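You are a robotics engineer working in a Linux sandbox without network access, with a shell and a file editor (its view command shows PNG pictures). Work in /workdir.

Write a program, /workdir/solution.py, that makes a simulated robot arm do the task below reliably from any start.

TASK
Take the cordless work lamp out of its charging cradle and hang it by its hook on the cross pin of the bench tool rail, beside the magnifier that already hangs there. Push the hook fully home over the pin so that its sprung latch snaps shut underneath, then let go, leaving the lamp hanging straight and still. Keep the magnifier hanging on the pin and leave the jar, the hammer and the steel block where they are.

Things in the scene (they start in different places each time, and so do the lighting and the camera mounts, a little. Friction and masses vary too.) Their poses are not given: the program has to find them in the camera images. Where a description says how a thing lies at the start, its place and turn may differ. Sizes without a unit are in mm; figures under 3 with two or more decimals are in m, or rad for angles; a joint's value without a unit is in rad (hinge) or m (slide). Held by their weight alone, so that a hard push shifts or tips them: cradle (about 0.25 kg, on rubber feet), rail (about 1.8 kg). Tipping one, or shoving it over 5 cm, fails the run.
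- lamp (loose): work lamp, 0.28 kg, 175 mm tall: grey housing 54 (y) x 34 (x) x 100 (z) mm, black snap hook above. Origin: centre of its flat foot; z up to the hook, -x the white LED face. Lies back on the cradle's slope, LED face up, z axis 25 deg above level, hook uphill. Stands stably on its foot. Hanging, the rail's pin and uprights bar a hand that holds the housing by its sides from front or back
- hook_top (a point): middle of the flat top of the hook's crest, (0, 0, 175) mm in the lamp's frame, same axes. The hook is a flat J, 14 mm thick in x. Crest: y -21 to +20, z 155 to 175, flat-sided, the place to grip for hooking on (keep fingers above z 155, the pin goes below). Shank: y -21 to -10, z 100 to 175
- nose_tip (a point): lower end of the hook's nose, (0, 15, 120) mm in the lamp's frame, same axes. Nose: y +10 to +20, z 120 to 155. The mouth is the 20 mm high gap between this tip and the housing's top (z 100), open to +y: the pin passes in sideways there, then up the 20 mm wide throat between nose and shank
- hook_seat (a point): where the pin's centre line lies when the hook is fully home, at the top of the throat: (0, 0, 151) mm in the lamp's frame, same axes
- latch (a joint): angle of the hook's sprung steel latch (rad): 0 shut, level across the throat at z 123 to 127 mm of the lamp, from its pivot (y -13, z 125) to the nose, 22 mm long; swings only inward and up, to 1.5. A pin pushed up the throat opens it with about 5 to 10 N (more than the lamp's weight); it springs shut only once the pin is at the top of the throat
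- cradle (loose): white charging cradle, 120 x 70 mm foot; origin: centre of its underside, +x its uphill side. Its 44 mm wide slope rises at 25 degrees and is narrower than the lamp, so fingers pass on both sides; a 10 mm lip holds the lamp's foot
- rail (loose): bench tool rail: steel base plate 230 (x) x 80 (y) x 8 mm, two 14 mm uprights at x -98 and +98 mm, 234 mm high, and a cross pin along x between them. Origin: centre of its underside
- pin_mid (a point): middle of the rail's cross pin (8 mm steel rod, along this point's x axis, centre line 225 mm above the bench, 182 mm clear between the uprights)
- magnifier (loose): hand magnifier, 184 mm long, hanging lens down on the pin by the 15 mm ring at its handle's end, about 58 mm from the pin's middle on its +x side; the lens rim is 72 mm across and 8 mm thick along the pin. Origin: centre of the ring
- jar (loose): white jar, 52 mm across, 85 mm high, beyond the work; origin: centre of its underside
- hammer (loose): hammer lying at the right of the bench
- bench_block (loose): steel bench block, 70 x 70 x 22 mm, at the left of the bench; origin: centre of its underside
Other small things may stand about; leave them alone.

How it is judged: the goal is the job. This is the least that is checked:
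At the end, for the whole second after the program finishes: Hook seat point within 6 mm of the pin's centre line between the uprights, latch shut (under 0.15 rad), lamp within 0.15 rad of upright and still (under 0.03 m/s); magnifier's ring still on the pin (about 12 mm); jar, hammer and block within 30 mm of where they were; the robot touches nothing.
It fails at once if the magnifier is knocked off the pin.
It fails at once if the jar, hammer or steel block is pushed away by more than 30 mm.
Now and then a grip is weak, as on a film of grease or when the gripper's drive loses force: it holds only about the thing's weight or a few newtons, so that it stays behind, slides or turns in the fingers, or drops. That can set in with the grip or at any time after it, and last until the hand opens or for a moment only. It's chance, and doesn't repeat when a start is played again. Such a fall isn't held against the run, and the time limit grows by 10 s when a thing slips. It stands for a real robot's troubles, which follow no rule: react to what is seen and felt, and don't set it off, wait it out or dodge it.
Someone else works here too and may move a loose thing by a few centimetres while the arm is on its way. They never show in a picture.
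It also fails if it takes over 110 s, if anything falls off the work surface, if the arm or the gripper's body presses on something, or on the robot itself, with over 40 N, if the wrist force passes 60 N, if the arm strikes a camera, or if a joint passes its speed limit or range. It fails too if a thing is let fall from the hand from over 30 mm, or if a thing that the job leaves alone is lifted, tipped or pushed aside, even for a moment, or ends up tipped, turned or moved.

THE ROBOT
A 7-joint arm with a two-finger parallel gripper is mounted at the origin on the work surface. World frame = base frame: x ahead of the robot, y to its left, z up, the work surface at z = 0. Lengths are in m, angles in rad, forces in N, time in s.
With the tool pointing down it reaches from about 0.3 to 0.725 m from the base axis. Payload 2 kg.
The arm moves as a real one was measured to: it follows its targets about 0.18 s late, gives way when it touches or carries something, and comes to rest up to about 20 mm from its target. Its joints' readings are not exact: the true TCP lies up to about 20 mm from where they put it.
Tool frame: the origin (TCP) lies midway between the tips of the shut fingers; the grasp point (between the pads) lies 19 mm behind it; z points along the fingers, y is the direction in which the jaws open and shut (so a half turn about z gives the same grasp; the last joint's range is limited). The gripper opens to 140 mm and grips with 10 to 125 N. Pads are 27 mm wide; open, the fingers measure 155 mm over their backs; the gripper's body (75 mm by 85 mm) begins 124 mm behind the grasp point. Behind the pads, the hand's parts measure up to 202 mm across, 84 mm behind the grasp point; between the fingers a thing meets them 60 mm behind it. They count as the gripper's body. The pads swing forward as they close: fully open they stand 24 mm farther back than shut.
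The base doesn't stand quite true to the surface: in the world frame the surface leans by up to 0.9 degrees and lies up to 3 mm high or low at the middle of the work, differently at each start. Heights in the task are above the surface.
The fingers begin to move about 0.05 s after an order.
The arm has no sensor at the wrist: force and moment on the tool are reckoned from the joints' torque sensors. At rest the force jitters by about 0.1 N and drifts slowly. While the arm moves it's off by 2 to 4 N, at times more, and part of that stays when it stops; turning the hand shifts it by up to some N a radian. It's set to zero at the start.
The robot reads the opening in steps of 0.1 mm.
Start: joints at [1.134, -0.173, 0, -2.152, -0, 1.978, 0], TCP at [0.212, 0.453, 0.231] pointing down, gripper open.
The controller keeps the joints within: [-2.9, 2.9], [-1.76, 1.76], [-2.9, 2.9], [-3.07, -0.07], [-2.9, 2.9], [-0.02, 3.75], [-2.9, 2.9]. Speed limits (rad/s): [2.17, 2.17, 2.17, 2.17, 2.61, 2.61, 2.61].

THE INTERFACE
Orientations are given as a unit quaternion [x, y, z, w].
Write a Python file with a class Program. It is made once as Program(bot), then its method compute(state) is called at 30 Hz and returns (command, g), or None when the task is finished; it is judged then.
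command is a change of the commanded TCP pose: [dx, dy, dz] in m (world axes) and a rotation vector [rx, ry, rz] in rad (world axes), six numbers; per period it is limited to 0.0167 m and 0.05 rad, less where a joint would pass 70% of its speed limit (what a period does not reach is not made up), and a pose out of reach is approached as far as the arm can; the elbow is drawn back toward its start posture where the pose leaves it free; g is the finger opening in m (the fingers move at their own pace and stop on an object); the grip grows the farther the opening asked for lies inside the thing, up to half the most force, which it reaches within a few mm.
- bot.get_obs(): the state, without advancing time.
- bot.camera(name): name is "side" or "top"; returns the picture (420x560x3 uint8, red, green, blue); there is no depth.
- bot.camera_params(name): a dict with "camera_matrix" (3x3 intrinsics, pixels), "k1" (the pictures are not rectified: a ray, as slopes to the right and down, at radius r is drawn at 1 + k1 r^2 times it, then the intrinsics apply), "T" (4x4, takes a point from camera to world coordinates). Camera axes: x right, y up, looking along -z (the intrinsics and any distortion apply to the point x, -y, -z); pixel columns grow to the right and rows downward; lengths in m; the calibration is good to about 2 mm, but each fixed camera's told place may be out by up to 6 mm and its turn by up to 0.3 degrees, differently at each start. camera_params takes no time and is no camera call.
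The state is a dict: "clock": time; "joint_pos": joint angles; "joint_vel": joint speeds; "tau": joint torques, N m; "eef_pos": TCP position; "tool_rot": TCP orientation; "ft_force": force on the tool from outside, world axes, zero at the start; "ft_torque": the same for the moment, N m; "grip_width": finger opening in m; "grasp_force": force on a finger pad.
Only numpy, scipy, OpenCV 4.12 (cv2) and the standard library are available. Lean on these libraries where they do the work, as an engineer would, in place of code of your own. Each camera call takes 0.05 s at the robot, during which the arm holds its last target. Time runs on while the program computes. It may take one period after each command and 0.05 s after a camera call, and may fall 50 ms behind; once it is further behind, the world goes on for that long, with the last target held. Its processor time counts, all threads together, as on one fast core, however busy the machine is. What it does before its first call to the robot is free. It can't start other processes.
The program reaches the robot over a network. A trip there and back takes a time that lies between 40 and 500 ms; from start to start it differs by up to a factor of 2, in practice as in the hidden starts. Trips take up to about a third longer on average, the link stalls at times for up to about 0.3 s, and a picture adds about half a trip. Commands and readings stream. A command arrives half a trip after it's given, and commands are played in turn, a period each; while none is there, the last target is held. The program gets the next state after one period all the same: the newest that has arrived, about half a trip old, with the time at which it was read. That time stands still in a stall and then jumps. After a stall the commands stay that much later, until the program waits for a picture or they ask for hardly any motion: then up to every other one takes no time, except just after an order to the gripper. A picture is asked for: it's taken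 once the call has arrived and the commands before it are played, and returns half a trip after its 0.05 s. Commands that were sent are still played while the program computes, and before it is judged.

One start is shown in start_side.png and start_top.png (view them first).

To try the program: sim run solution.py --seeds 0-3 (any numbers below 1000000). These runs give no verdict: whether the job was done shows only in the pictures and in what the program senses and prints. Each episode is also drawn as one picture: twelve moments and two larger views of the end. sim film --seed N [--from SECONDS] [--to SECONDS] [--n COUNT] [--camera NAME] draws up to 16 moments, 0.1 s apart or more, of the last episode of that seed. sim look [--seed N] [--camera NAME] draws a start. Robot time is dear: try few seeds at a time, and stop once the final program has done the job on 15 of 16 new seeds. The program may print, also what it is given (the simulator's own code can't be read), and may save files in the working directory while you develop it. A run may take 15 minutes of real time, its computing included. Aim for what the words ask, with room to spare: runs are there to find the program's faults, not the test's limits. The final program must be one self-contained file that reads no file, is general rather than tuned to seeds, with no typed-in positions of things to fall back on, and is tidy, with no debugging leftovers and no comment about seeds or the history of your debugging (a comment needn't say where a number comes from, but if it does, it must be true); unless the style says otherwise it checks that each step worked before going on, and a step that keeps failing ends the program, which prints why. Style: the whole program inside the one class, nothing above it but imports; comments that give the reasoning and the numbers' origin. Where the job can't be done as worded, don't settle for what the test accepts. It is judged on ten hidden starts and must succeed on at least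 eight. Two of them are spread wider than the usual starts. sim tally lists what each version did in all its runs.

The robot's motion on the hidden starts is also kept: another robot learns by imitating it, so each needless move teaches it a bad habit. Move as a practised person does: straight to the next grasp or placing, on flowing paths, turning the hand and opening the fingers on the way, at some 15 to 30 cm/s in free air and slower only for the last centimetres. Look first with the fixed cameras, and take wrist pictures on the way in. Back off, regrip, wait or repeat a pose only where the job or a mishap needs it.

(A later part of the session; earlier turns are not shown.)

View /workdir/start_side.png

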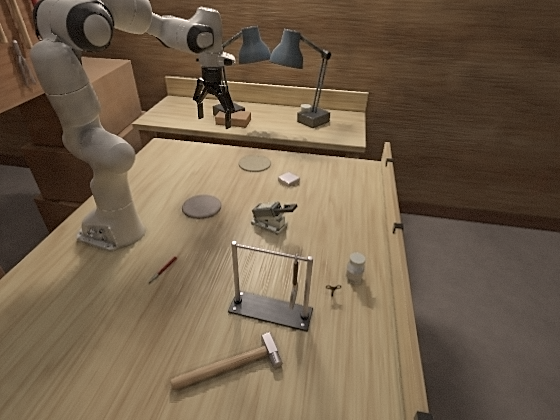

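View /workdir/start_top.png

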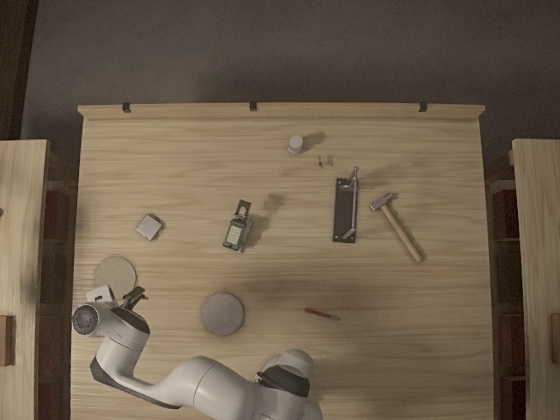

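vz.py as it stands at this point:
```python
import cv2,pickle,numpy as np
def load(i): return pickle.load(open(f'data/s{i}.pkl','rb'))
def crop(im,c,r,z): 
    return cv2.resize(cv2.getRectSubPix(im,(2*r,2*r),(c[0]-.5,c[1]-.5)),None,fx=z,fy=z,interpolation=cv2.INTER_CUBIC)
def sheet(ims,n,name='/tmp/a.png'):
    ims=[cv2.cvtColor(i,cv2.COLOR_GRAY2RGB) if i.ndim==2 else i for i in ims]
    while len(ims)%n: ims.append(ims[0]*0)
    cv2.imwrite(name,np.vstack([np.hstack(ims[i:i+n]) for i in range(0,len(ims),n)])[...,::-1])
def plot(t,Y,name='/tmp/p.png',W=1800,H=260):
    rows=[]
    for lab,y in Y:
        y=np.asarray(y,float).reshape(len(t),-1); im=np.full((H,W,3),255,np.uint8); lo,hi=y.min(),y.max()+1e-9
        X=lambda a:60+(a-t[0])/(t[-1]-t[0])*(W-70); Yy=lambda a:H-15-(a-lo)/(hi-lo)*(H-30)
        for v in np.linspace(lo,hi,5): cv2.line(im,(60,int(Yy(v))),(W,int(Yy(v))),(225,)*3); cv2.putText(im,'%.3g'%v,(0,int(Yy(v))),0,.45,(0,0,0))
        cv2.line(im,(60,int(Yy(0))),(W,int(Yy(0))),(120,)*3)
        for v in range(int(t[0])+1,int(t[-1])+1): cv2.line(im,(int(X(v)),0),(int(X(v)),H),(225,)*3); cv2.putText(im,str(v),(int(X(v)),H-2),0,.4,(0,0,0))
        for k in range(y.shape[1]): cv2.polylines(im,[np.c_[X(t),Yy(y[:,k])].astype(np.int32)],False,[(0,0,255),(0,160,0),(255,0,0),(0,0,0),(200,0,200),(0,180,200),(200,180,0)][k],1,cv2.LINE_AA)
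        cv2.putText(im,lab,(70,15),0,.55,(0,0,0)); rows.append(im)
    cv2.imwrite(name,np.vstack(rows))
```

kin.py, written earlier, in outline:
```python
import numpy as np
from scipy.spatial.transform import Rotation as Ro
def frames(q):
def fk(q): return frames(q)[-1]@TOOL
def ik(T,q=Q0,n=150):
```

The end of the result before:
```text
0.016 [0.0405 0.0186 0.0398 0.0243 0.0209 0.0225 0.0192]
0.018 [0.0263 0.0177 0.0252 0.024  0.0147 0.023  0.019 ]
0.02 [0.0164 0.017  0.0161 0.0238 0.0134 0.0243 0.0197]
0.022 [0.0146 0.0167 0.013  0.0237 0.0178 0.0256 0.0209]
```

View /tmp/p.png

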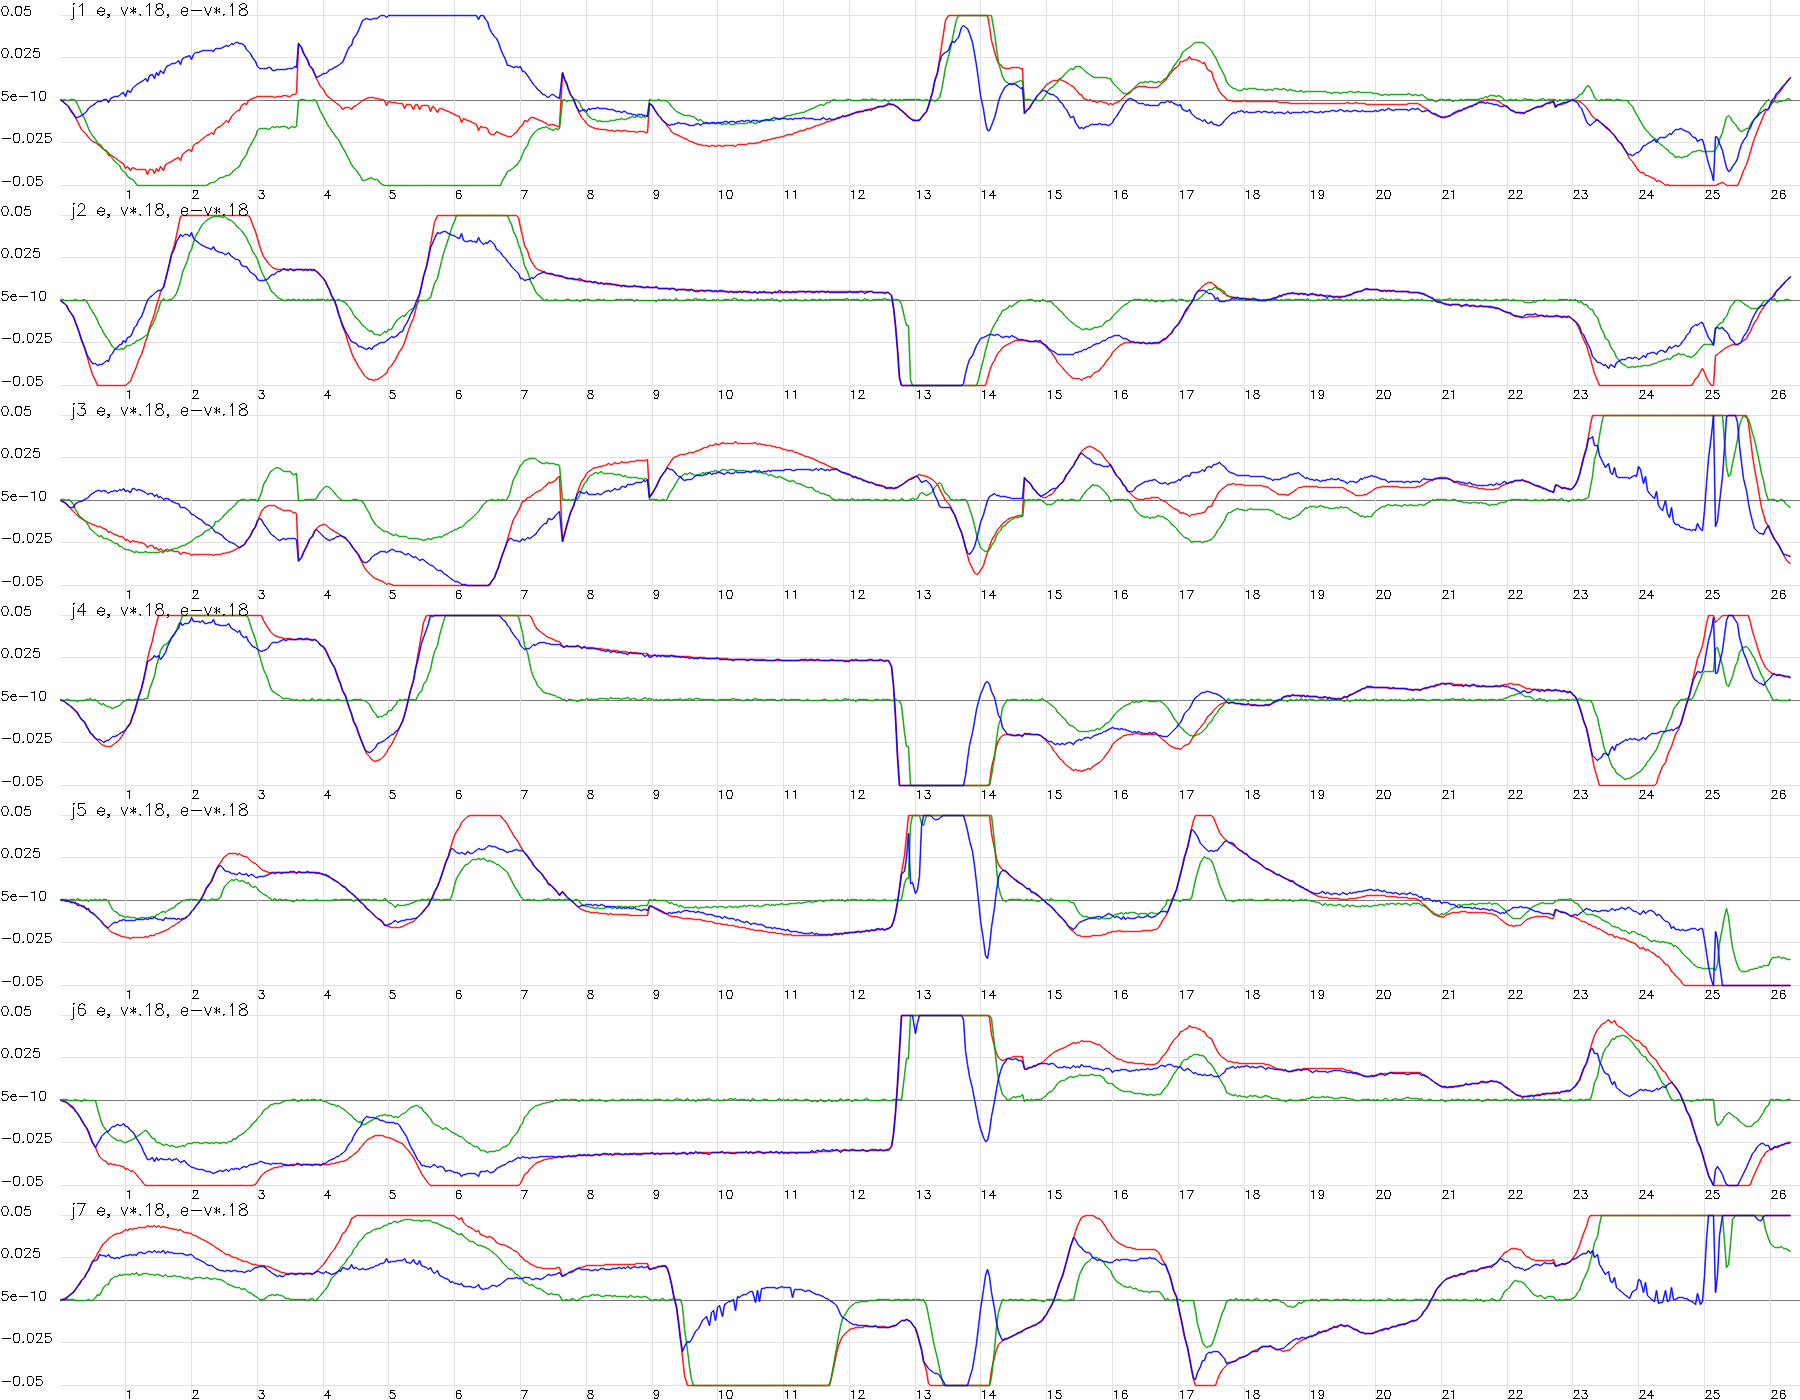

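```bash
cd /workdir; cat > ident3.py <<'E'
from vz import *
from kin import *
from scipy.optimize import least_squares
np.set_printoptions(precision=3,suppress=True,linewidth=150)
L,P=pickle.load(open('data/exp1_0.pkl','rb'));L=L[1:740]
q=np.array([l[0]['joint_pos'] for l in L]);v=np.array([l[0]['joint_vel'] for l in L]); t=np.array([l[0]['clock'] for l in L])
def jac(q):
    F=frames(q);E=F[-1]@TOOL
    return E,np.array([np.r_[np.cross(f[:3,2],E[:3,3]-f[:3,3]),f[:3,2]] for f in F]).T
cp=np.array([l[1] for l in L]);cr=Ro.from_quat([l[2] for l in L]);mp=np.array([l[0]['eef_pos'] for l in L]);mr=Ro.from_quat([l[0]['tool_rot'] for l in L])
Js=np.array([jac(x)[1] for x in q]);Rz=mr.as_matrix()[:,:,2]
from scipy.spatial.transform import Slerp
from scipy.ndimage import gaussian_filter1d as gf
ti=np.arange(len(t));vs=gf(v,1,axis=0);acc=np.gradient(vs,axis=0)*30
ok=np.ones(len(t),bool)
for i in np.where(np.diff(t)>.1)[0]: ok[i-1:i+12]=False
ok[:12]=False; ok[380:440]=False
def run(x,off):
    Kq=np.diag([40,30,50,25,35,25,10.])*x[0];Kx=np.diag([x[1]*750]*3+[x[2]*15]*3);f=x[3:10];b=x[10:17];d=x[17];lag=x[18]
    tt=np.clip(ti-d,0,ti[-1]);e=np.c_[np.array([np.interp(tt,ti,cp[:,k]) for k in range(3)]).T-mp,(Slerp(ti,cr)(tt)*mr.inv()).as_rotvec()]
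    Jf=Js.copy();Jf[:,:3]+=np.cross(Js[:,3:].transpose(0,2,1),-off*Rz[:,None]).transpose(0,2,1)
    K=Kq+Jf.transpose(0,2,1)@Kx@Jf;C=Js@np.linalg.inv(K)
    Dm=np.diag([4,6,5,5,3,2,1.])+Jf.transpose(0,2,1)@np.diag([37,37,37,2,2,2.])@Jf
    mv=np.abs(vs)>.006
    r=e-(C@(f*np.sign(vs)*mv+b+x[19]*(Dm@vs[...,None])[...,0])[...,None])[...,0]-lag*(Js@vs[...,None])[...,0]
    Wt=np.r_[1e3,1e3,1e3,200,200,200];r=r*Wt;Cw=C*Wt[:,None]*(f*~mv)[:,None,:]*.6
    S=np.eye(6)*.7**2+Cw@Cw.transpose(0,2,1);Lc=np.linalg.cholesky(S)
    return np.linalg.solve(Lc,r[...,None])[ok,:,0],r,mv,Cw
for off in (0,.243):
    x=np.r_[1,1,1,[.8]*7,[0]*7,8,.05,1]
    s=least_squares(lambda x:np.r_[run(x,off)[0].ravel(),(x[0]-1)*100,(x[3:10]-.7)*2],x,loss='soft_l1');z,r,mv,_=run(s.x,off)
    print(off,s.cost,s.x,z.std(0),r[ok&mv.all(1)].std(0))
E
python3 ident3.py
```

```text
0 2330.0352511417614 [ 1.     0.122  0.286  0.352  0.92   0.378  0.883  0.663  0.872  0.337 -0.237 -0.242  0.455  0.42   0.142 -0.147 -0.015 10.862  0.068 -0.088] [1.982 1.848 2.944 1.007 0.975 1.182] [2.509 2.061 3.711 0.644 0.878 0.775]
0.243 1205.6435665493793 [ 0.999  0.468  0.895  1.067  1.224  1.003  0.965  0.869  0.993  0.479 -0.248 -0.797  0.701  0.608  0.146 -0.07  -0.04  10.688 -0.06   0.925] [1.032 1.213 1.255 0.799 0.639 0.849] [0.738 1.17  1.128 0.494 0.275 0.52 ]
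```

```bash
cd /workdir; python3 -c "
from vz import *
L,P=pickle.load(open('data/exp1_1.pkl','rb'))
g=lambda im:(255*(im/255.)**.6).astype(np.uint8)
sheet([g(crop(P[2]['side'],(170,175),80,4)),g(crop(P[3]['side'],(170,175),80,4)),g(crop(P[4]['side'],(170,175),80,4)),g(crop(P[5]['side'],(220,175),80,4)),g(crop(P[5]['top'],(378,220),40,8)),g(crop(P[0]['side'],(212,100),40,8))],3)
print([p['obs']['grip_width'] for p in P])
sheet([p[c] for p in P[6:] for c in ('side','top')],2,'/tmp/b.png')"
```

View /tmp/a.png

View /tmp/b.png

```text
[0.139932, 0.089976, 0.089976, 0.040985999999999995, 0.040985999999999995, 0.040985999999999995, 0.040985999999999995, 0.040985999999999995]
```

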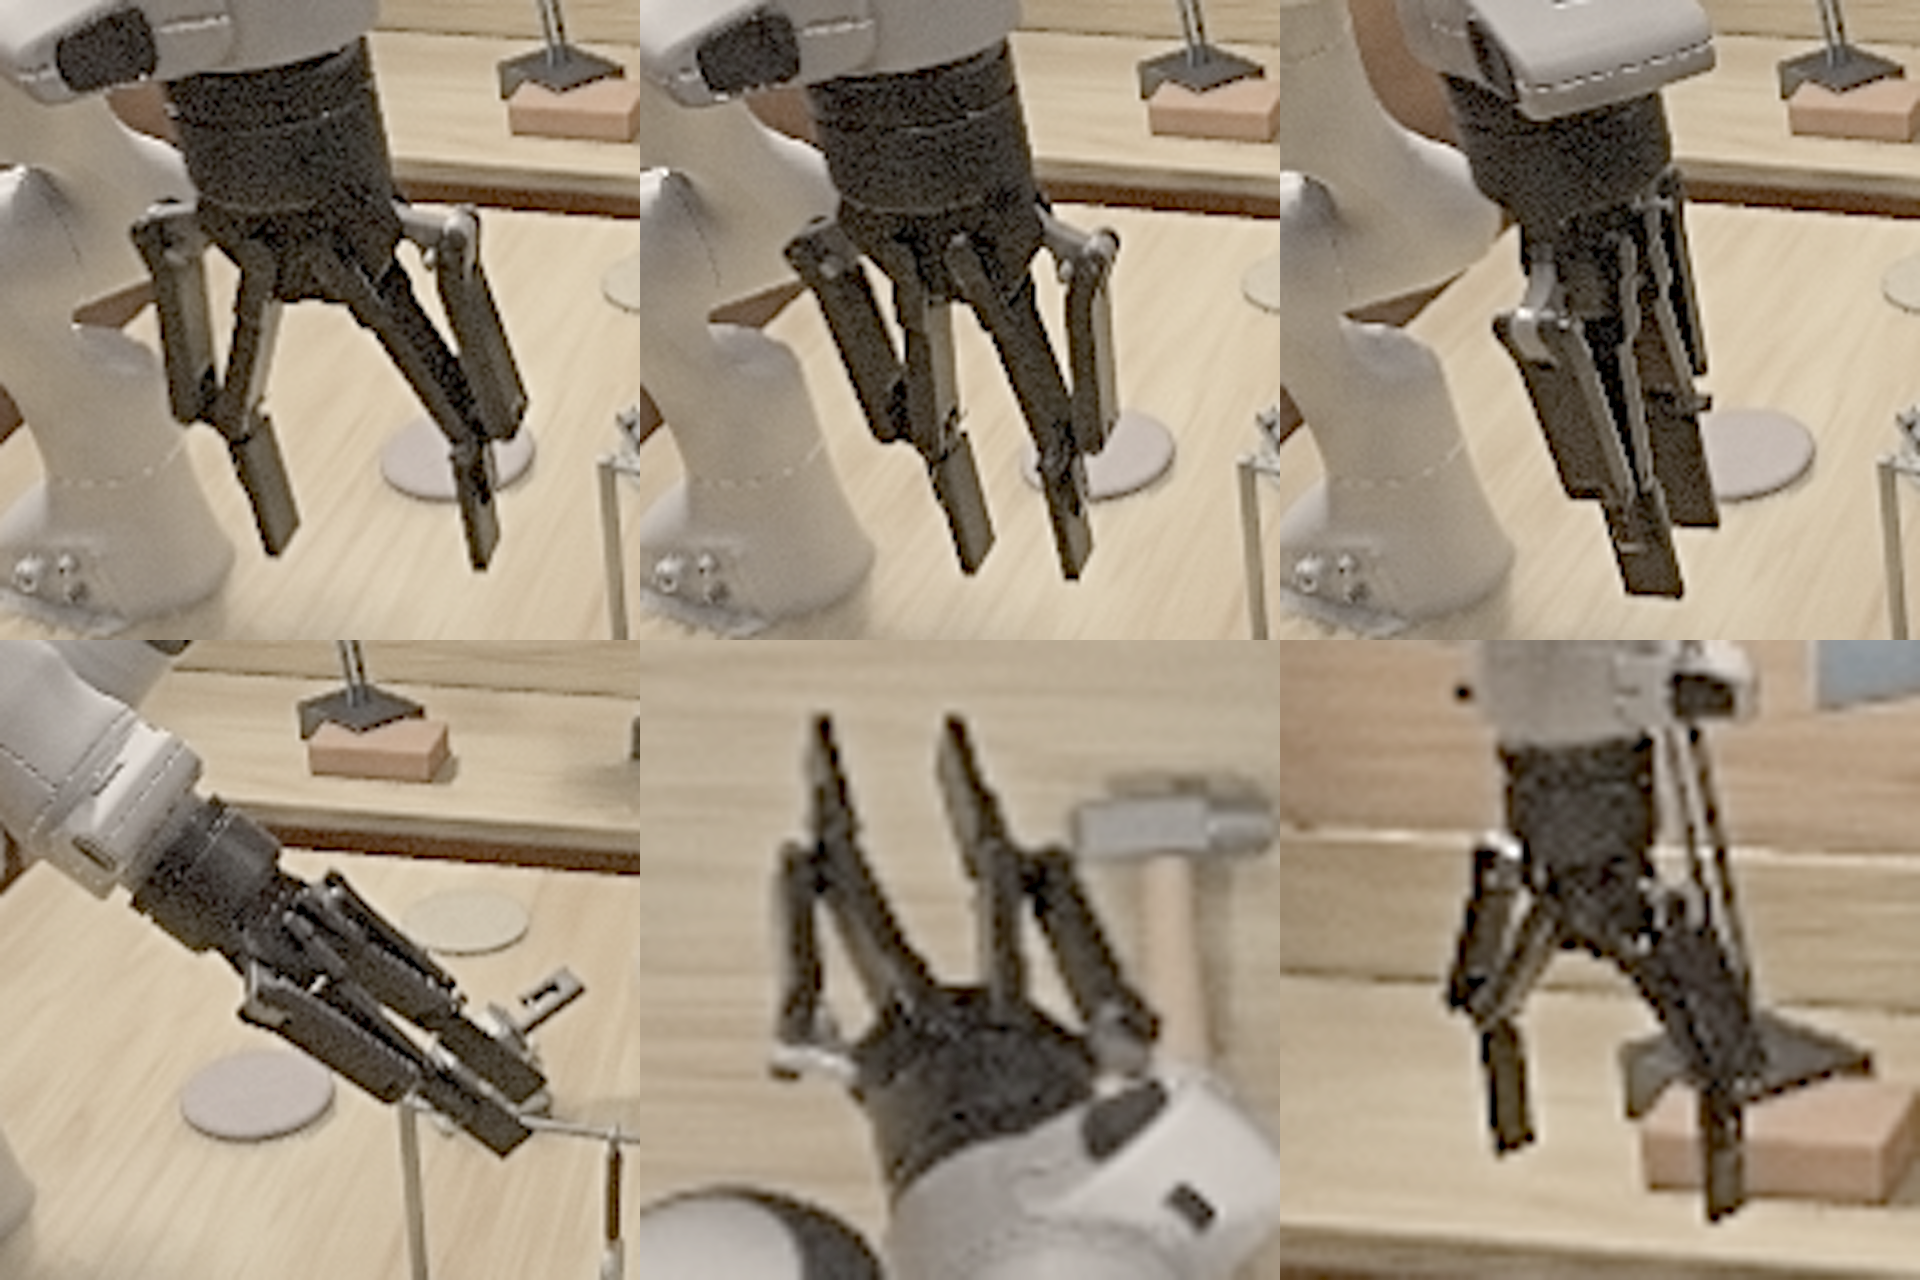

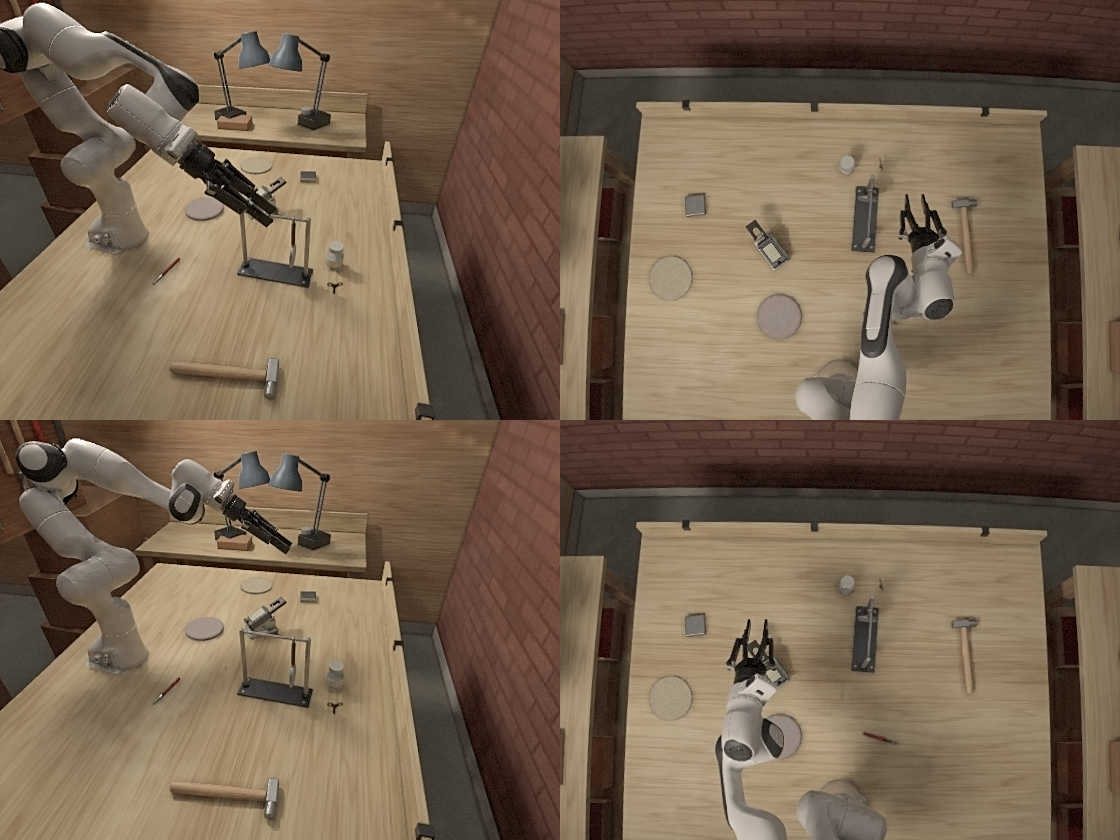

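```bash
cd /workdir; mkdir -p src; cat > src/1_head.py <<'E'
from collections import deque
from types import SimpleNamespace

import cv2
import numpy as np
from scipy.interpolate import CubicSpline
from scipy.spatial.transform import Rotation


class Program:
E
cat > src/2_geom.py <<'E'
    # ------------------------------------------------------------------ poses

    @staticmethod
    def pose(position=(0, 0, 0), yaw=0.0, pitch=0.0, roll=0.0):
        T = np.eye(4)
        T[:3, :3] = Rotation.from_euler("ZYX", [yaw, pitch, roll]).as_matrix()
        T[:3, 3] = position
        return T

    @staticmethod
    def moved(T, twist):
        """T shifted by twist[:3] and turned about its own origin by twist[3:], world axes."""
        out = T.copy()
        out[:3, :3] = cv2.Rodrigues(np.array(twist[3:6], float))[0] @ T[:3, :3]
        out[:3, 3] += twist[:3]
        return out

    @staticmethod
    def gap(A, B):
        """The twist that takes pose A to pose B."""
        turn = Rotation.from_matrix(B[:3, :3] @ A[:3, :3].T).as_rotvec()
        return np.concatenate([B[:3, 3] - A[:3, 3], turn])

    @staticmethod
    def lever(arm):
        """Matrix that carries a twist over to a point `arm` away on the same body."""
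        A = np.eye(6)
        A[:3, 3:] = np.cross(np.eye(3), arm).T
        return A

    @staticmethod
    def place(T, points):
        return np.asarray(points, float) @ T[:3, :3].T + T[:3, 3]

    @staticmethod
    def grid(xs, ys, zs):
        return np.stack(np.meshgrid(xs, ys, zs), -1).reshape(-1, 3)

    # ------------------------------------------------------------ edge models

    class Shape:
        """Sample points on the edges of a thing, and boxes that tell what it hides. Built in mm.

        A sample holds its place, the edge's direction, the normals of the two faces that meet
        there, the direction out of the part, the sign of the brightness step that way (0 if
        unknown) and, on a round rod, the signed radius.
        """
        STEP = 6.0

        def __init__(self):
            self.samples = np.zeros((0, 17))
            self.boxes = []

        def edge(self, a, b, n1, n2, out, sign=0, radius=0.0):
            a, b = np.array(a, float), np.array(b, float)
            length = np.linalg.norm(b - a)
            count = max(1, round(length / self.STEP))
            points = a + np.outer((np.arange(count) + 0.5) / count, b - a)
            rest = np.concatenate([(b - a) / length, n1, n2, out, [sign, radius / 1000]])
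            rows = np.hstack([points / 1000, np.tile(rest, (count, 1))])
            self.samples = np.vstack([self.samples, rows])

        def box(self, a, b, half_x, half_y):
            """A hiding box around the line from a to b."""
            a, b = np.array(a, float), np.array(b, float)
            length = np.linalg.norm(b - a)
            z = (b - a) / length
            y = np.cross(z, [1, 0, 0]) if abs(z[0]) < 0.9 else np.cross(z, [0, 0, 1])
            y /= np.linalg.norm(y)
            T = np.eye(4)
            T[:3] = np.column_stack([np.cross(y, z), y, z, (a + b) / 2000])
            self.boxes.append((T, np.array([half_x, half_y, length / 2]) / 1000))

        def prism(self, outline, half_x, sign=0):
            """The edges of an anticlockwise (y, z) outline drawn out along x."""
            corners = np.array([(0, y, z) for y, z in outline], float)
            ex = np.array([1.0, 0, 0])
            normals = np.cross(np.roll(corners, -1, 0) - corners, ex)
            normals /= np.linalg.norm(normals, axis=1, keepdims=True)
            for i, (a, n) in enumerate(zip(corners, normals)):
                b, m = corners[(i + 1) % len(corners)], normals[i - 1]
                self.edge(a - half_x * ex, a + half_x * ex, n, m, n + m, sign)
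                for face in (ex, -ex):
                    self.edge(a + half_x * face, b + half_x * face, n, face, n + face, sign)

        def bar(self, a, b, half_x, half_y, sign=0):
            """A solid bar between two (y, z) points."""
            a, b = np.array(a, float), np.array(b, float)
            n = half_y * np.array([b[1] - a[1], a[0] - b[0]]) / np.linalg.norm(b - a)
            self.prism([a + n, b + n, b - n, a - n], half_x, sign)
            self.box((0, *a), (0, *b), half_x, half_y)

        def rod(self, a, b, radius):
            for side in (radius, -radius):
                self.edge(a, b, np.zeros(3), np.zeros(3), np.zeros(3), 0, side)
            self.box(a, b, 0.7 * radius, 0.7 * radius)

    def lamp_shape(self):
        """Sizes from the task; the LED panel's outline was measured in the pictures."""
        shape = self.Shape()
        shape.bar((0, 0), (0, 100), 17, 27)
        shape.prism([(-21, 100), (-10, 100), (-10, 155), (10, 155), (10, 120), (20, 120),
                     (20, 175), (-21, 175)], 7, sign=1)
        shape.box((0, -15.5, 100), (0, -15.5, 175), 7, 5.5)
        shape.box((0, 15, 120), (0, 15, 175), 7, 5)
        shape.box((0, 0, 155), (0, 0, 175), 7, 20)
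        panel = np.array([(-18, -19, 20), (-18, 19, 20), (-18, 19, 82), (-18, -19, 82)], float)
        for a, b in zip(panel, np.roll(panel, -1, 0)):
            shape.edge(a, b, (-1, 0, 0), (-1, 0, 0), (a + b) / 2 - panel.mean(0), sign=-1)
        return shape

    def rail_shape(self):
        shape = self.Shape()
        shape.bar((0, 0), (0, 8), 115, 40)
        for x in (-98, 98):
            shape.rod((x, 0, 25), (x, 0, 234), 7)
        shape.rod((-91, 0, 225), (91, 0, 225), 4)
        return shape

    def hand_shape(self, opening):
        """The black fingers in the tool frame: pads carried by 100 mm parallel links."""
        shape = self.Shape()
        half = 500 * opening
        sin = (half - 5.4) / 100
        cos = np.sqrt(1 - sin ** 2)
        tip = 100 * (cos - 1)
        for side in (np.array([1, 1]), np.array([-1, 1])):
            link = np.array([100 * sin, 100 * cos])
            inner, outer = np.array([12.7, -171.6]), np.array([30.6, -178.1])
            elbow = outer + 26 * np.array([cos, -sin]) + 18 * np.array([sin, cos])
            pad = half + 3.75
            shape.bar(side * (pad, tip - 65), side * (pad, tip), 13.5, 3.75, sign=1)
            shape.bar(side * inner, side * (inner + link), 18, 5, sign=1)
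            shape.bar(side * elbow, side * (outer + link), 13.5, 6, sign=1)
        shape.box((0, 0, -243), (0, 0, -145), 37, 42)
        return shape

    def arm_shape(self, joints):
        """Rough boxes around the forearm and the wrist, to tell what they hide."""
        shape = self.Shape()
        F = 1000 * self.frames(joints)[:, :3]
        shape.box(F[1, :, 3], F[3, :, 3], 65, 65)
        shape.box(F[3, :, 3], F[4, :, 3] + 0.06 * F[4, :, 2], 65, 65)
        shape.box(F[6, :, 3] - 0.08 * F[6, :, 2], F[6, :, 3] + 0.11 * F[6, :, 2], 50, 50)
        return shape

    # ----------------------------------------------------------------- vision

    class View:
        """One picture with its camera model and its brightness gradients."""

        def __init__(self, name, image, params, slide):
            self.name, self.image = name, image
            self.K, self.k1 = np.array(params["camera_matrix"]), params["k1"]
            T = np.array(params["T"])
            self.R = T[:3, :3] * [1, -1, -1]
            self.origin = T[:3, 3] + [slide, 0, 0]
            grey = cv2.cvtColor(image, cv2.COLOR_RGB2GRAY).astype(np.float32)
            # The middle of both pictures is mostly bench: its brightness sets the scale.
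            self.grey = grey / np.median(grey[150:330:3, 150:410:3])
            smooth = cv2.GaussianBlur(self.grey, (0, 0), 0.5)
            self.gradient = cv2.merge([cv2.Scharr(smooth, -1, dx, 1 - dx, scale=1 / 32)
                                       for dx in (1, 0)])
            self.maps = None

        def project(self, points):
            local = (points - self.origin) @ self.R
            slopes = local[..., :2] / local[..., 2:]
            bend = 1 + self.k1 * (slopes[..., :1] ** 2 + slopes[..., 1:] ** 2)
            return slopes * bend * np.diag(self.K)[:2] + self.K[:2, 2]

        @staticmethod
        def sample(image, pixels):
            return cv2.remap(image, pixels.astype(np.float32), None, cv2.INTER_LINEAR)

        @staticmethod
        def strength(across, gradient):
            """0 to 1 for an edge of the right direction; wood grain stays under the 0.06 knee."""
            return across ** 2 / (gradient[..., 0] ** 2 + gradient[..., 1] ** 2 + 0.06 ** 2)

        def edge_maps(self):
            """Blurred edge strength for 12 directions of the step, then for 6 of either sign."""
            if self.maps is None:
                angles = np.arange(12) * np.pi / 6
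                maps = []
                for a in angles:
                    across = cv2.transform(self.gradient, np.array([[np.cos(a), np.sin(a)]]))
                    edges = self.strength(np.maximum(across, 0), self.gradient) ** 2
                    maps.append(cv2.GaussianBlur(edges, (5, 5), 1.0))
                self.maps = np.array(maps + [np.maximum(maps[i], maps[i + 6]) for i in range(6)])
            return self.maps

    def outline(self, shape, T, view, blockers=()):
        """The samples of a shape at pose T that the view shows: points, pixels, normals, signs."""
        S = shape.samples
        tangent, n1, n2, out = (S[:, i:i + 3] @ T[:3, :3].T for i in (3, 6, 9, 12))
        points, sign, radius = self.place(T, S[:, :3]), S[:, 15], S[:, 16]
        ray = view.origin - points
        ray /= np.linalg.norm(ray, axis=1, keepdims=True)
        across = np.cross(tangent, ray)
        length = np.linalg.norm(across, axis=1)
        across /= length[:, None] + 1e-9
        across *= np.where((across * out).sum(1) < 0, -1, 1)[:, None]
        points = points + radius[:, None] * across
        faces = ((n1 * ray).sum(1) > 0).astype(int) + ((n2 * ray).sum(1) > 0)
        # A crease between two black faces shows no edge; only the silhouette does.
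        keep = (length > 0.3) & ((radius != 0) | (faces == 1) | ((faces == 2) & (sign <= 0)))
        points, tangent, across, ray, sign = (a[keep] for a in (points, tangent, across, ray, sign))

        boxes = [(P @ B, half) for s, P in [(shape, T), *blockers] for B, half in s.boxes]
        B, half = np.array([b[0] for b in boxes]), np.array([b[1] for b in boxes])[:, None]
        start = (points + 0.001 * (ray + across) - B[:, None, :3, 3]) @ B[:, :3, :3]
        inverse = 1 / (ray @ B[:, :3, :3] + 1e-12)
        middle, span = -start * inverse, half * np.abs(inverse)
        leave = (middle + span).min(2)
        seen = ~(leave > np.maximum((middle - span).max(2), 0.002)).any(0)
        points, tangent, across, sign = (a[seen] for a in (points, tangent, across, sign))

        pixels = view.project(points)
        along = view.project(points + 1e-4 * tangent) - pixels
        normals = along[:, ::-1] * [1, -1] / np.linalg.norm(along, axis=1, keepdims=True)
        normals *= np.sign((normals * (view.project(points + 1e-4 * across) - pixels)).sum(1))[:, None]
        return points, pixels, normals, sign

    def match(self, shape, T, shifts, views, blockers=(), count=70):
        """Coarse edge score of the shape at pose T, for each of many shifts."""
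        total = np.zeros(len(shifts))
        for view in views:
            points, _, normals, sign = self.outline(shape, T, view, blockers)
            if len(points) < 12:
                continue
            pick = np.linspace(0, len(points) - 1, min(count, len(points))).astype(int)
            points, normals, sign = points[pick], normals[pick], sign[pick]
            turn = np.round(np.arctan2(normals[:, 1], normals[:, 0]) * 6 / np.pi).astype(int)
            channel = np.where(sign == 0, 12 + turn % 6, (turn + 6 * (sign < 0)) % 12)
            pixels = (view.project(points + shifts[:, None]) + 0.5).astype(int)
            maps = view.edge_maps()
            index = (channel * maps.shape[1] + pixels[..., 1]) * maps.shape[2] + pixels[..., 0]
            total += maps.take(index, mode="clip").sum(1) / max(len(pick), 40)
        return total

    def fit(self, shape, prior, spread, views, blockers=(), start=None, slide=0.002):
        """Pull a shape's edges onto those in the pictures, under a Gaussian prior on its pose.

        Each sample is matched softly to the edges found along its normal, with a shrinking
        tolerance. Both cameras measure x and their mounts are not exact, so the top camera may
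        slide along x as a seventh unknown.
        """
        offsets = np.arange(-6, 6.1, 0.5)
        stiffness = np.zeros((7, 7))
        stiffness[:6, :6], stiffness[6, 6] = np.linalg.inv(spread), slide ** -2
        x = np.zeros(7)
        if start is not None:
            x[:6] = self.gap(prior, start)
        for tolerances in ((2.0, 1.6, 1.3, 1.1), (1.1, 0.9, 0.8), (0.7, 0.6, 0.6)):
            T, rows = self.moved(prior, x), []
            for view in views:
                top = view.name == "top"
                slid = np.array([-x[6] * top, 0, 0])
                points, pixels, normals, sign = self.outline(
                    shape, self.moved(T, [*slid, 0, 0, 0]), view, blockers)
                if len(points) < 6:
                    continue
                pull = np.column_stack([((view.project(points + d) - pixels) * normals).sum(1)
                                        for d in 1e-4 * np.eye(3)]) / 1e-4
                J = np.column_stack([pull, np.cross(points - slid - T[:3, 3], pull),
                                     -pull[:, 0] * top])
                g = view.sample(view.gradient, pixels[:, None] + offsets[:, None] * normals[:, None])
                step = (g * normals[:, None]).sum(2)
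                step = np.where(sign[:, None] == 0, np.abs(step), np.maximum(step * sign[:, None], 0))
                a, b, c = step[:, :-2], step[:, 1:-1], step[:, 2:]
                peak = (b > a) & (b >= c)
                where = offsets[1:-1] + 0.25 * peak * (c - a) / np.where(peak, 2 * b - a - c, 1)
                # Errors along one edge go together, so a view counts as 30 samples at most.
                share = np.full(len(J), min(0.5, 30 / len(J)))
                rows.append((J, where + (J @ x)[:, None], peak * view.strength(b, g[:, 1:-1]), share))
            if not rows:
                return SimpleNamespace(pose=prior, spread=spread, slide=0.0, score=0.0, seen=0)
            J, where, strength, share = (np.concatenate(r) for r in zip(*rows))
            for tolerance in tolerances:
                votes = strength * np.exp(-0.5 * ((where - (J @ x)[:, None]) / tolerance) ** 2)
                total = votes.sum(1)
                target = (votes * where).sum(1) / (total + 1e-9)
                weight = share * total / (total + 0.25) / 0.6 ** 2
                H = stiffness + J.T @ (weight[:, None] * J)
                x = np.linalg.solve(H, J.T @ (weight * target))
        return SimpleNamespace(pose=self.moved(prior, x), spread=np.linalg.inv(H)[:6, :6],
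                               slide=x[6], score=votes.max(1).mean(), seen=len(J))

    def clutter(self, top):
        """Bench points on a 7 mm grid, and which of them show something other than bare wood."""
        xs, ys = np.arange(0.2, 0.9, 0.007), np.arange(-0.6, 0.6, 0.007)
        points = self.grid(xs, ys, [self.bench]).reshape(len(ys), len(xs), 3)
        image = top.sample(cv2.GaussianBlur(top.image, (0, 0), 1.0), top.project(points))
        colour, wood = (np.log(a + 8.0) for a in (image, cv2.medianBlur(image, 41)))
        change = colour - wood
        busy = (np.abs(change.mean(2)) > 0.2) | (np.abs(change[..., 0] - change[..., 2]) > 0.1)
        return points, cv2.morphologyEx(busy.astype(np.uint8), cv2.MORPH_CLOSE, np.ones((3, 3)))

    def candidates(self, shape, poses, shifts, views, blockers, count):
        """The best shift for each of the poses; of those the best few."""
        found = []
        for T in poses:
            scores = self.match(shape, T, shifts, views, blockers)
            found.append((scores.max(), self.moved(T, [*shifts[scores.argmax()], 0, 0, 0])))
        return [T for _, T in sorted(found, key=lambda f: -f[0])[:count]]

E
cat > vtest.py <<'E'
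from vz import *
import kin,time,sys
np.set_printoptions(precision=4,suppress=True,linewidth=170)
exec(open('src/1_head.py').read()+open('src/2_geom.py').read())
Program.frames=lambda s,q:np.array(kin.frames(q))
def draw(pr,view,items,c,r,z,bl=(),gam=.7):
    c=np.round(view.project(np.array(c)))
    im=crop((255*(view.image/255.)**gam).astype(np.uint8),c,r,z)
    for sh,T in items:
        for p in pr.outline(sh,T,view,list(bl)+[i for i in items if i[0] is not sh])[1]:
            cv2.circle(im,tuple(((p-c+r+.5)*z*16-8).astype(int)),20,(0,255,0),-1,cv2.LINE_AA,4)
    return im
if __name__=='__main__':
    pr=Program();rail=pr.rail_shape();lamp=pr.lamp_shape();ims=[];out=[]
    for i in range(14):
        d=load(i);t=time.process_time();pr.bench=0
        side,top=[pr.View(c,d[c][0],d[c+'_p'],0) for c in ('side','top')]
        P,b=pr.clutter(top);S=P[cv2.erode(b,np.ones((3,3)))>0];S=S[(S[:,0]>.33)&(S[:,0]<.75)&(abs(S[:,1])<.48)];m=np.array([.5,0,0])
        best=None
        for T in pr.candidates(rail,[pr.pose(m,y) for y in np.radians(np.arange(-88,90,4))],S-m,[top],(),2):
            T=pr.fit(rail,T,np.diag([.01,.01,.003,.005,.005,.1])**2,[top]).pose
            sh=pr.grid(np.arange(-.024,.025,.003),[0],np.arange(-.024,.025,.003));s=sh[pr.match(rail,T,sh,[side]).argmax()]
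            T=pr.moved(T,[*s,0,0,0]);tp=pr.View('top',d['top'][0],d['top_p'],s[0])
            f=pr.fit(rail,pr.pose(T[:3,3],np.arctan2(T[1,0],T[0,0])),np.diag([.01,.01,.01,.01,.01,.1])**2,[side,tp],slide=.01);f.slide+=s[0]
            if best is None or f.score>best.score:best=f
        r=best;t1=time.process_time()-t;top=pr.View('top',d['top'][0],d['top_p'],r.slide);pr.bench=r.pose[2,3]
        m=np.array([.5,0,pr.bench+.06]);S=P[b>0];S=S[(S[:,0]>.33)&(S[:,0]<.75)&(abs(S[:,1])<.48)];S[:,2]=m[2]
        best=None
        for T in pr.candidates(lamp,[pr.pose(m,y,np.radians(65))@pr.pose((0,0,-.05)) for y in np.radians(np.arange(-88,90,8))],S-m,[top,side],(),3):
            f=pr.fit(lamp,T,np.diag([.01,.01,.008,.015,.015,.1])**2,[side,top],[(rail,r.pose)])
            if best is None or f.score>best.score:best=f
        l=best
        print(i,len(S),'rail',r.pose[:3,3],Rotation.from_matrix(r.pose[:3,:3]).as_euler('ZYX',True).round(1),'%.2f sl %.4f'%(r.score,r.slide),'lamp',l.pose[:3,3]-[0,0,pr.bench],Rotation.from_matrix(l.pose[:3,:3]@pr.pose(pitch=-np.radians(65))[:3,:3]).as_euler('ZYX',True).round(1),'%.2f sl %.4f t %.2f %.2f'%(l.score,l.slide,t1,time.process_time()-t-t1))
        it=[(rail,r.pose),(lamp,l.pose)];out.append((r,l))
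        ims+=[draw(pr,v,it,c,rr,z) for c,rr,z in ((pr.place(r.pose,(0,0,.11)),60,4),(pr.place(l.pose,(0,0,.08)),40,6)) for v in (side,top)]
    sheet(ims[:16],4);sheet(ims[16:32],4,'/tmp/b.png');pickle.dump(out,open('data/fits.pkl','wb'))
E
OMP_NUM_THREADS=1 python3 vtest.py
```

View /tmp/a.png

```text
0 1045 rail [0.5198 0.2695 0.0019] [9.  0.2 0.2] 0.75 sl -0.0026 lamp [ 0.4802 -0.1638  0.0384] [ 7.8 -0.4 -0.6] 0.50 sl 0.0003 t 0.20 0.17
1 1017 rail [ 0.5517 -0.0749 -0.0135] [-3.6  0.3  0.2] 0.67 sl 0.0011 lamp [0.3875 0.2159 0.0468] [37.1  0.1  0.1] 0.56 sl -0.0022 t 0.14 0.17
2 1175 rail [0.5718 0.3252 0.005 ] [-18.   -0.4  -0.1] 0.67 sl 0.0054 lamp [ 0.5021 -0.2435  0.0348] [-17.   -0.6  -0.5] 0.52 sl -0.0004 t 0.15 0.18
3 842 rail [ 0.4318 -0.2166 -0.0024] [-14.1  -0.6   0. ] 0.68 sl 0.0081 lamp [0.3737 0.208  0.0411] [31.7 -0.  -0.1] 0.50 sl -0.0017 t 0.13 0.14
4 955 rail [ 0.4841  0.314  -0.0011] [-13.    0.2  -0.4] 0.64 sl -0.0001 lamp [ 0.5377 -0.1126  0.0393] [-3.2 -0.4  0.2] 0.43 sl -0.0001 t 0.14 0.15
5 940 rail [ 0.5321 -0.1244  0.0006] [-18.3  -0.    0.4] 0.72 sl -0.0003 lamp [0.4065 0.1302 0.0435] [-7.  -0.3 -0.1] 0.48 sl -0.0016 t 0.13 0.15
6 783 rail [0.5609 0.2363 0.0072] [-7.   0.3 -0.1] 0.60 sl 0.0033 lamp [ 0.4406 -0.2691  0.0445] [ 8.9 -0.9 -0.6] 0.46 sl -0.0002 t 0.12 0.13
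7 1115 rail [ 0.577  -0.2616  0.0004] [13.  -0.4  0.6] 0.65 sl -0.0031 lamp [0.4173 0.1666 0.0484] [-35.   -0.3  -0. ] 0.46 sl -0.0003 t 0.15 0.18
8 1093 rail [ 0.528   0.1971 -0.0025] [-5.3  0.2 -0.2] 0.73 sl 0.0007 lamp [ 0.3769 -0.2022  0.0431] [-15.5  -0.3  -0.2] 0.48 sl -0.0006 t 0.14 0.17
9 1087 rail [ 0.5172 -0.2046  0.    ] [16.7  0.5 -0.4] 0.70 sl -0.0085 lamp [0.4247 0.1733 0.0409] [-13.7  -0.1  -0.4] 0.43 sl -0.0014 t 0.15 0.17
10 953 rail [0.4784 0.1113 0.0059] [13.7  0.4  0.5] 0.70 sl 0.0055 lamp [ 0.4471 -0.1497  0.0396] [-4.2 -0.5 -0.5] 0.48 sl 0.0000 t 0.13 0.16
11 931 rail [ 0.4921  0.1701 -0.0006] [-14.7  -0.3  -0.2] 0.63 sl 0.0079 lamp [ 0.3961 -0.3111  0.0404] [-11.9  -0.6  -0.2] 0.42 sl 0.0002 t 0.13 0.16
12 1110 rail [ 0.4133 -0.114  -0.0077] [-15.3  -0.2   0.2] 0.58 sl -0.0071 lamp [0.5097 0.2943 0.045 ] [-22.7  -0.8  -0.2] 0.48 sl -0.0007 t 0.14 0.17
13 953 rail [ 0.5583 -0.2943 -0.0067] [-19.8   0.4   0.1] 0.63 sl -0.0114 lamp [0.4632 0.3144 0.0485] [-3.4  0.1 -0.4] 0.51 sl -0.0013 t 0.13 0.15
```

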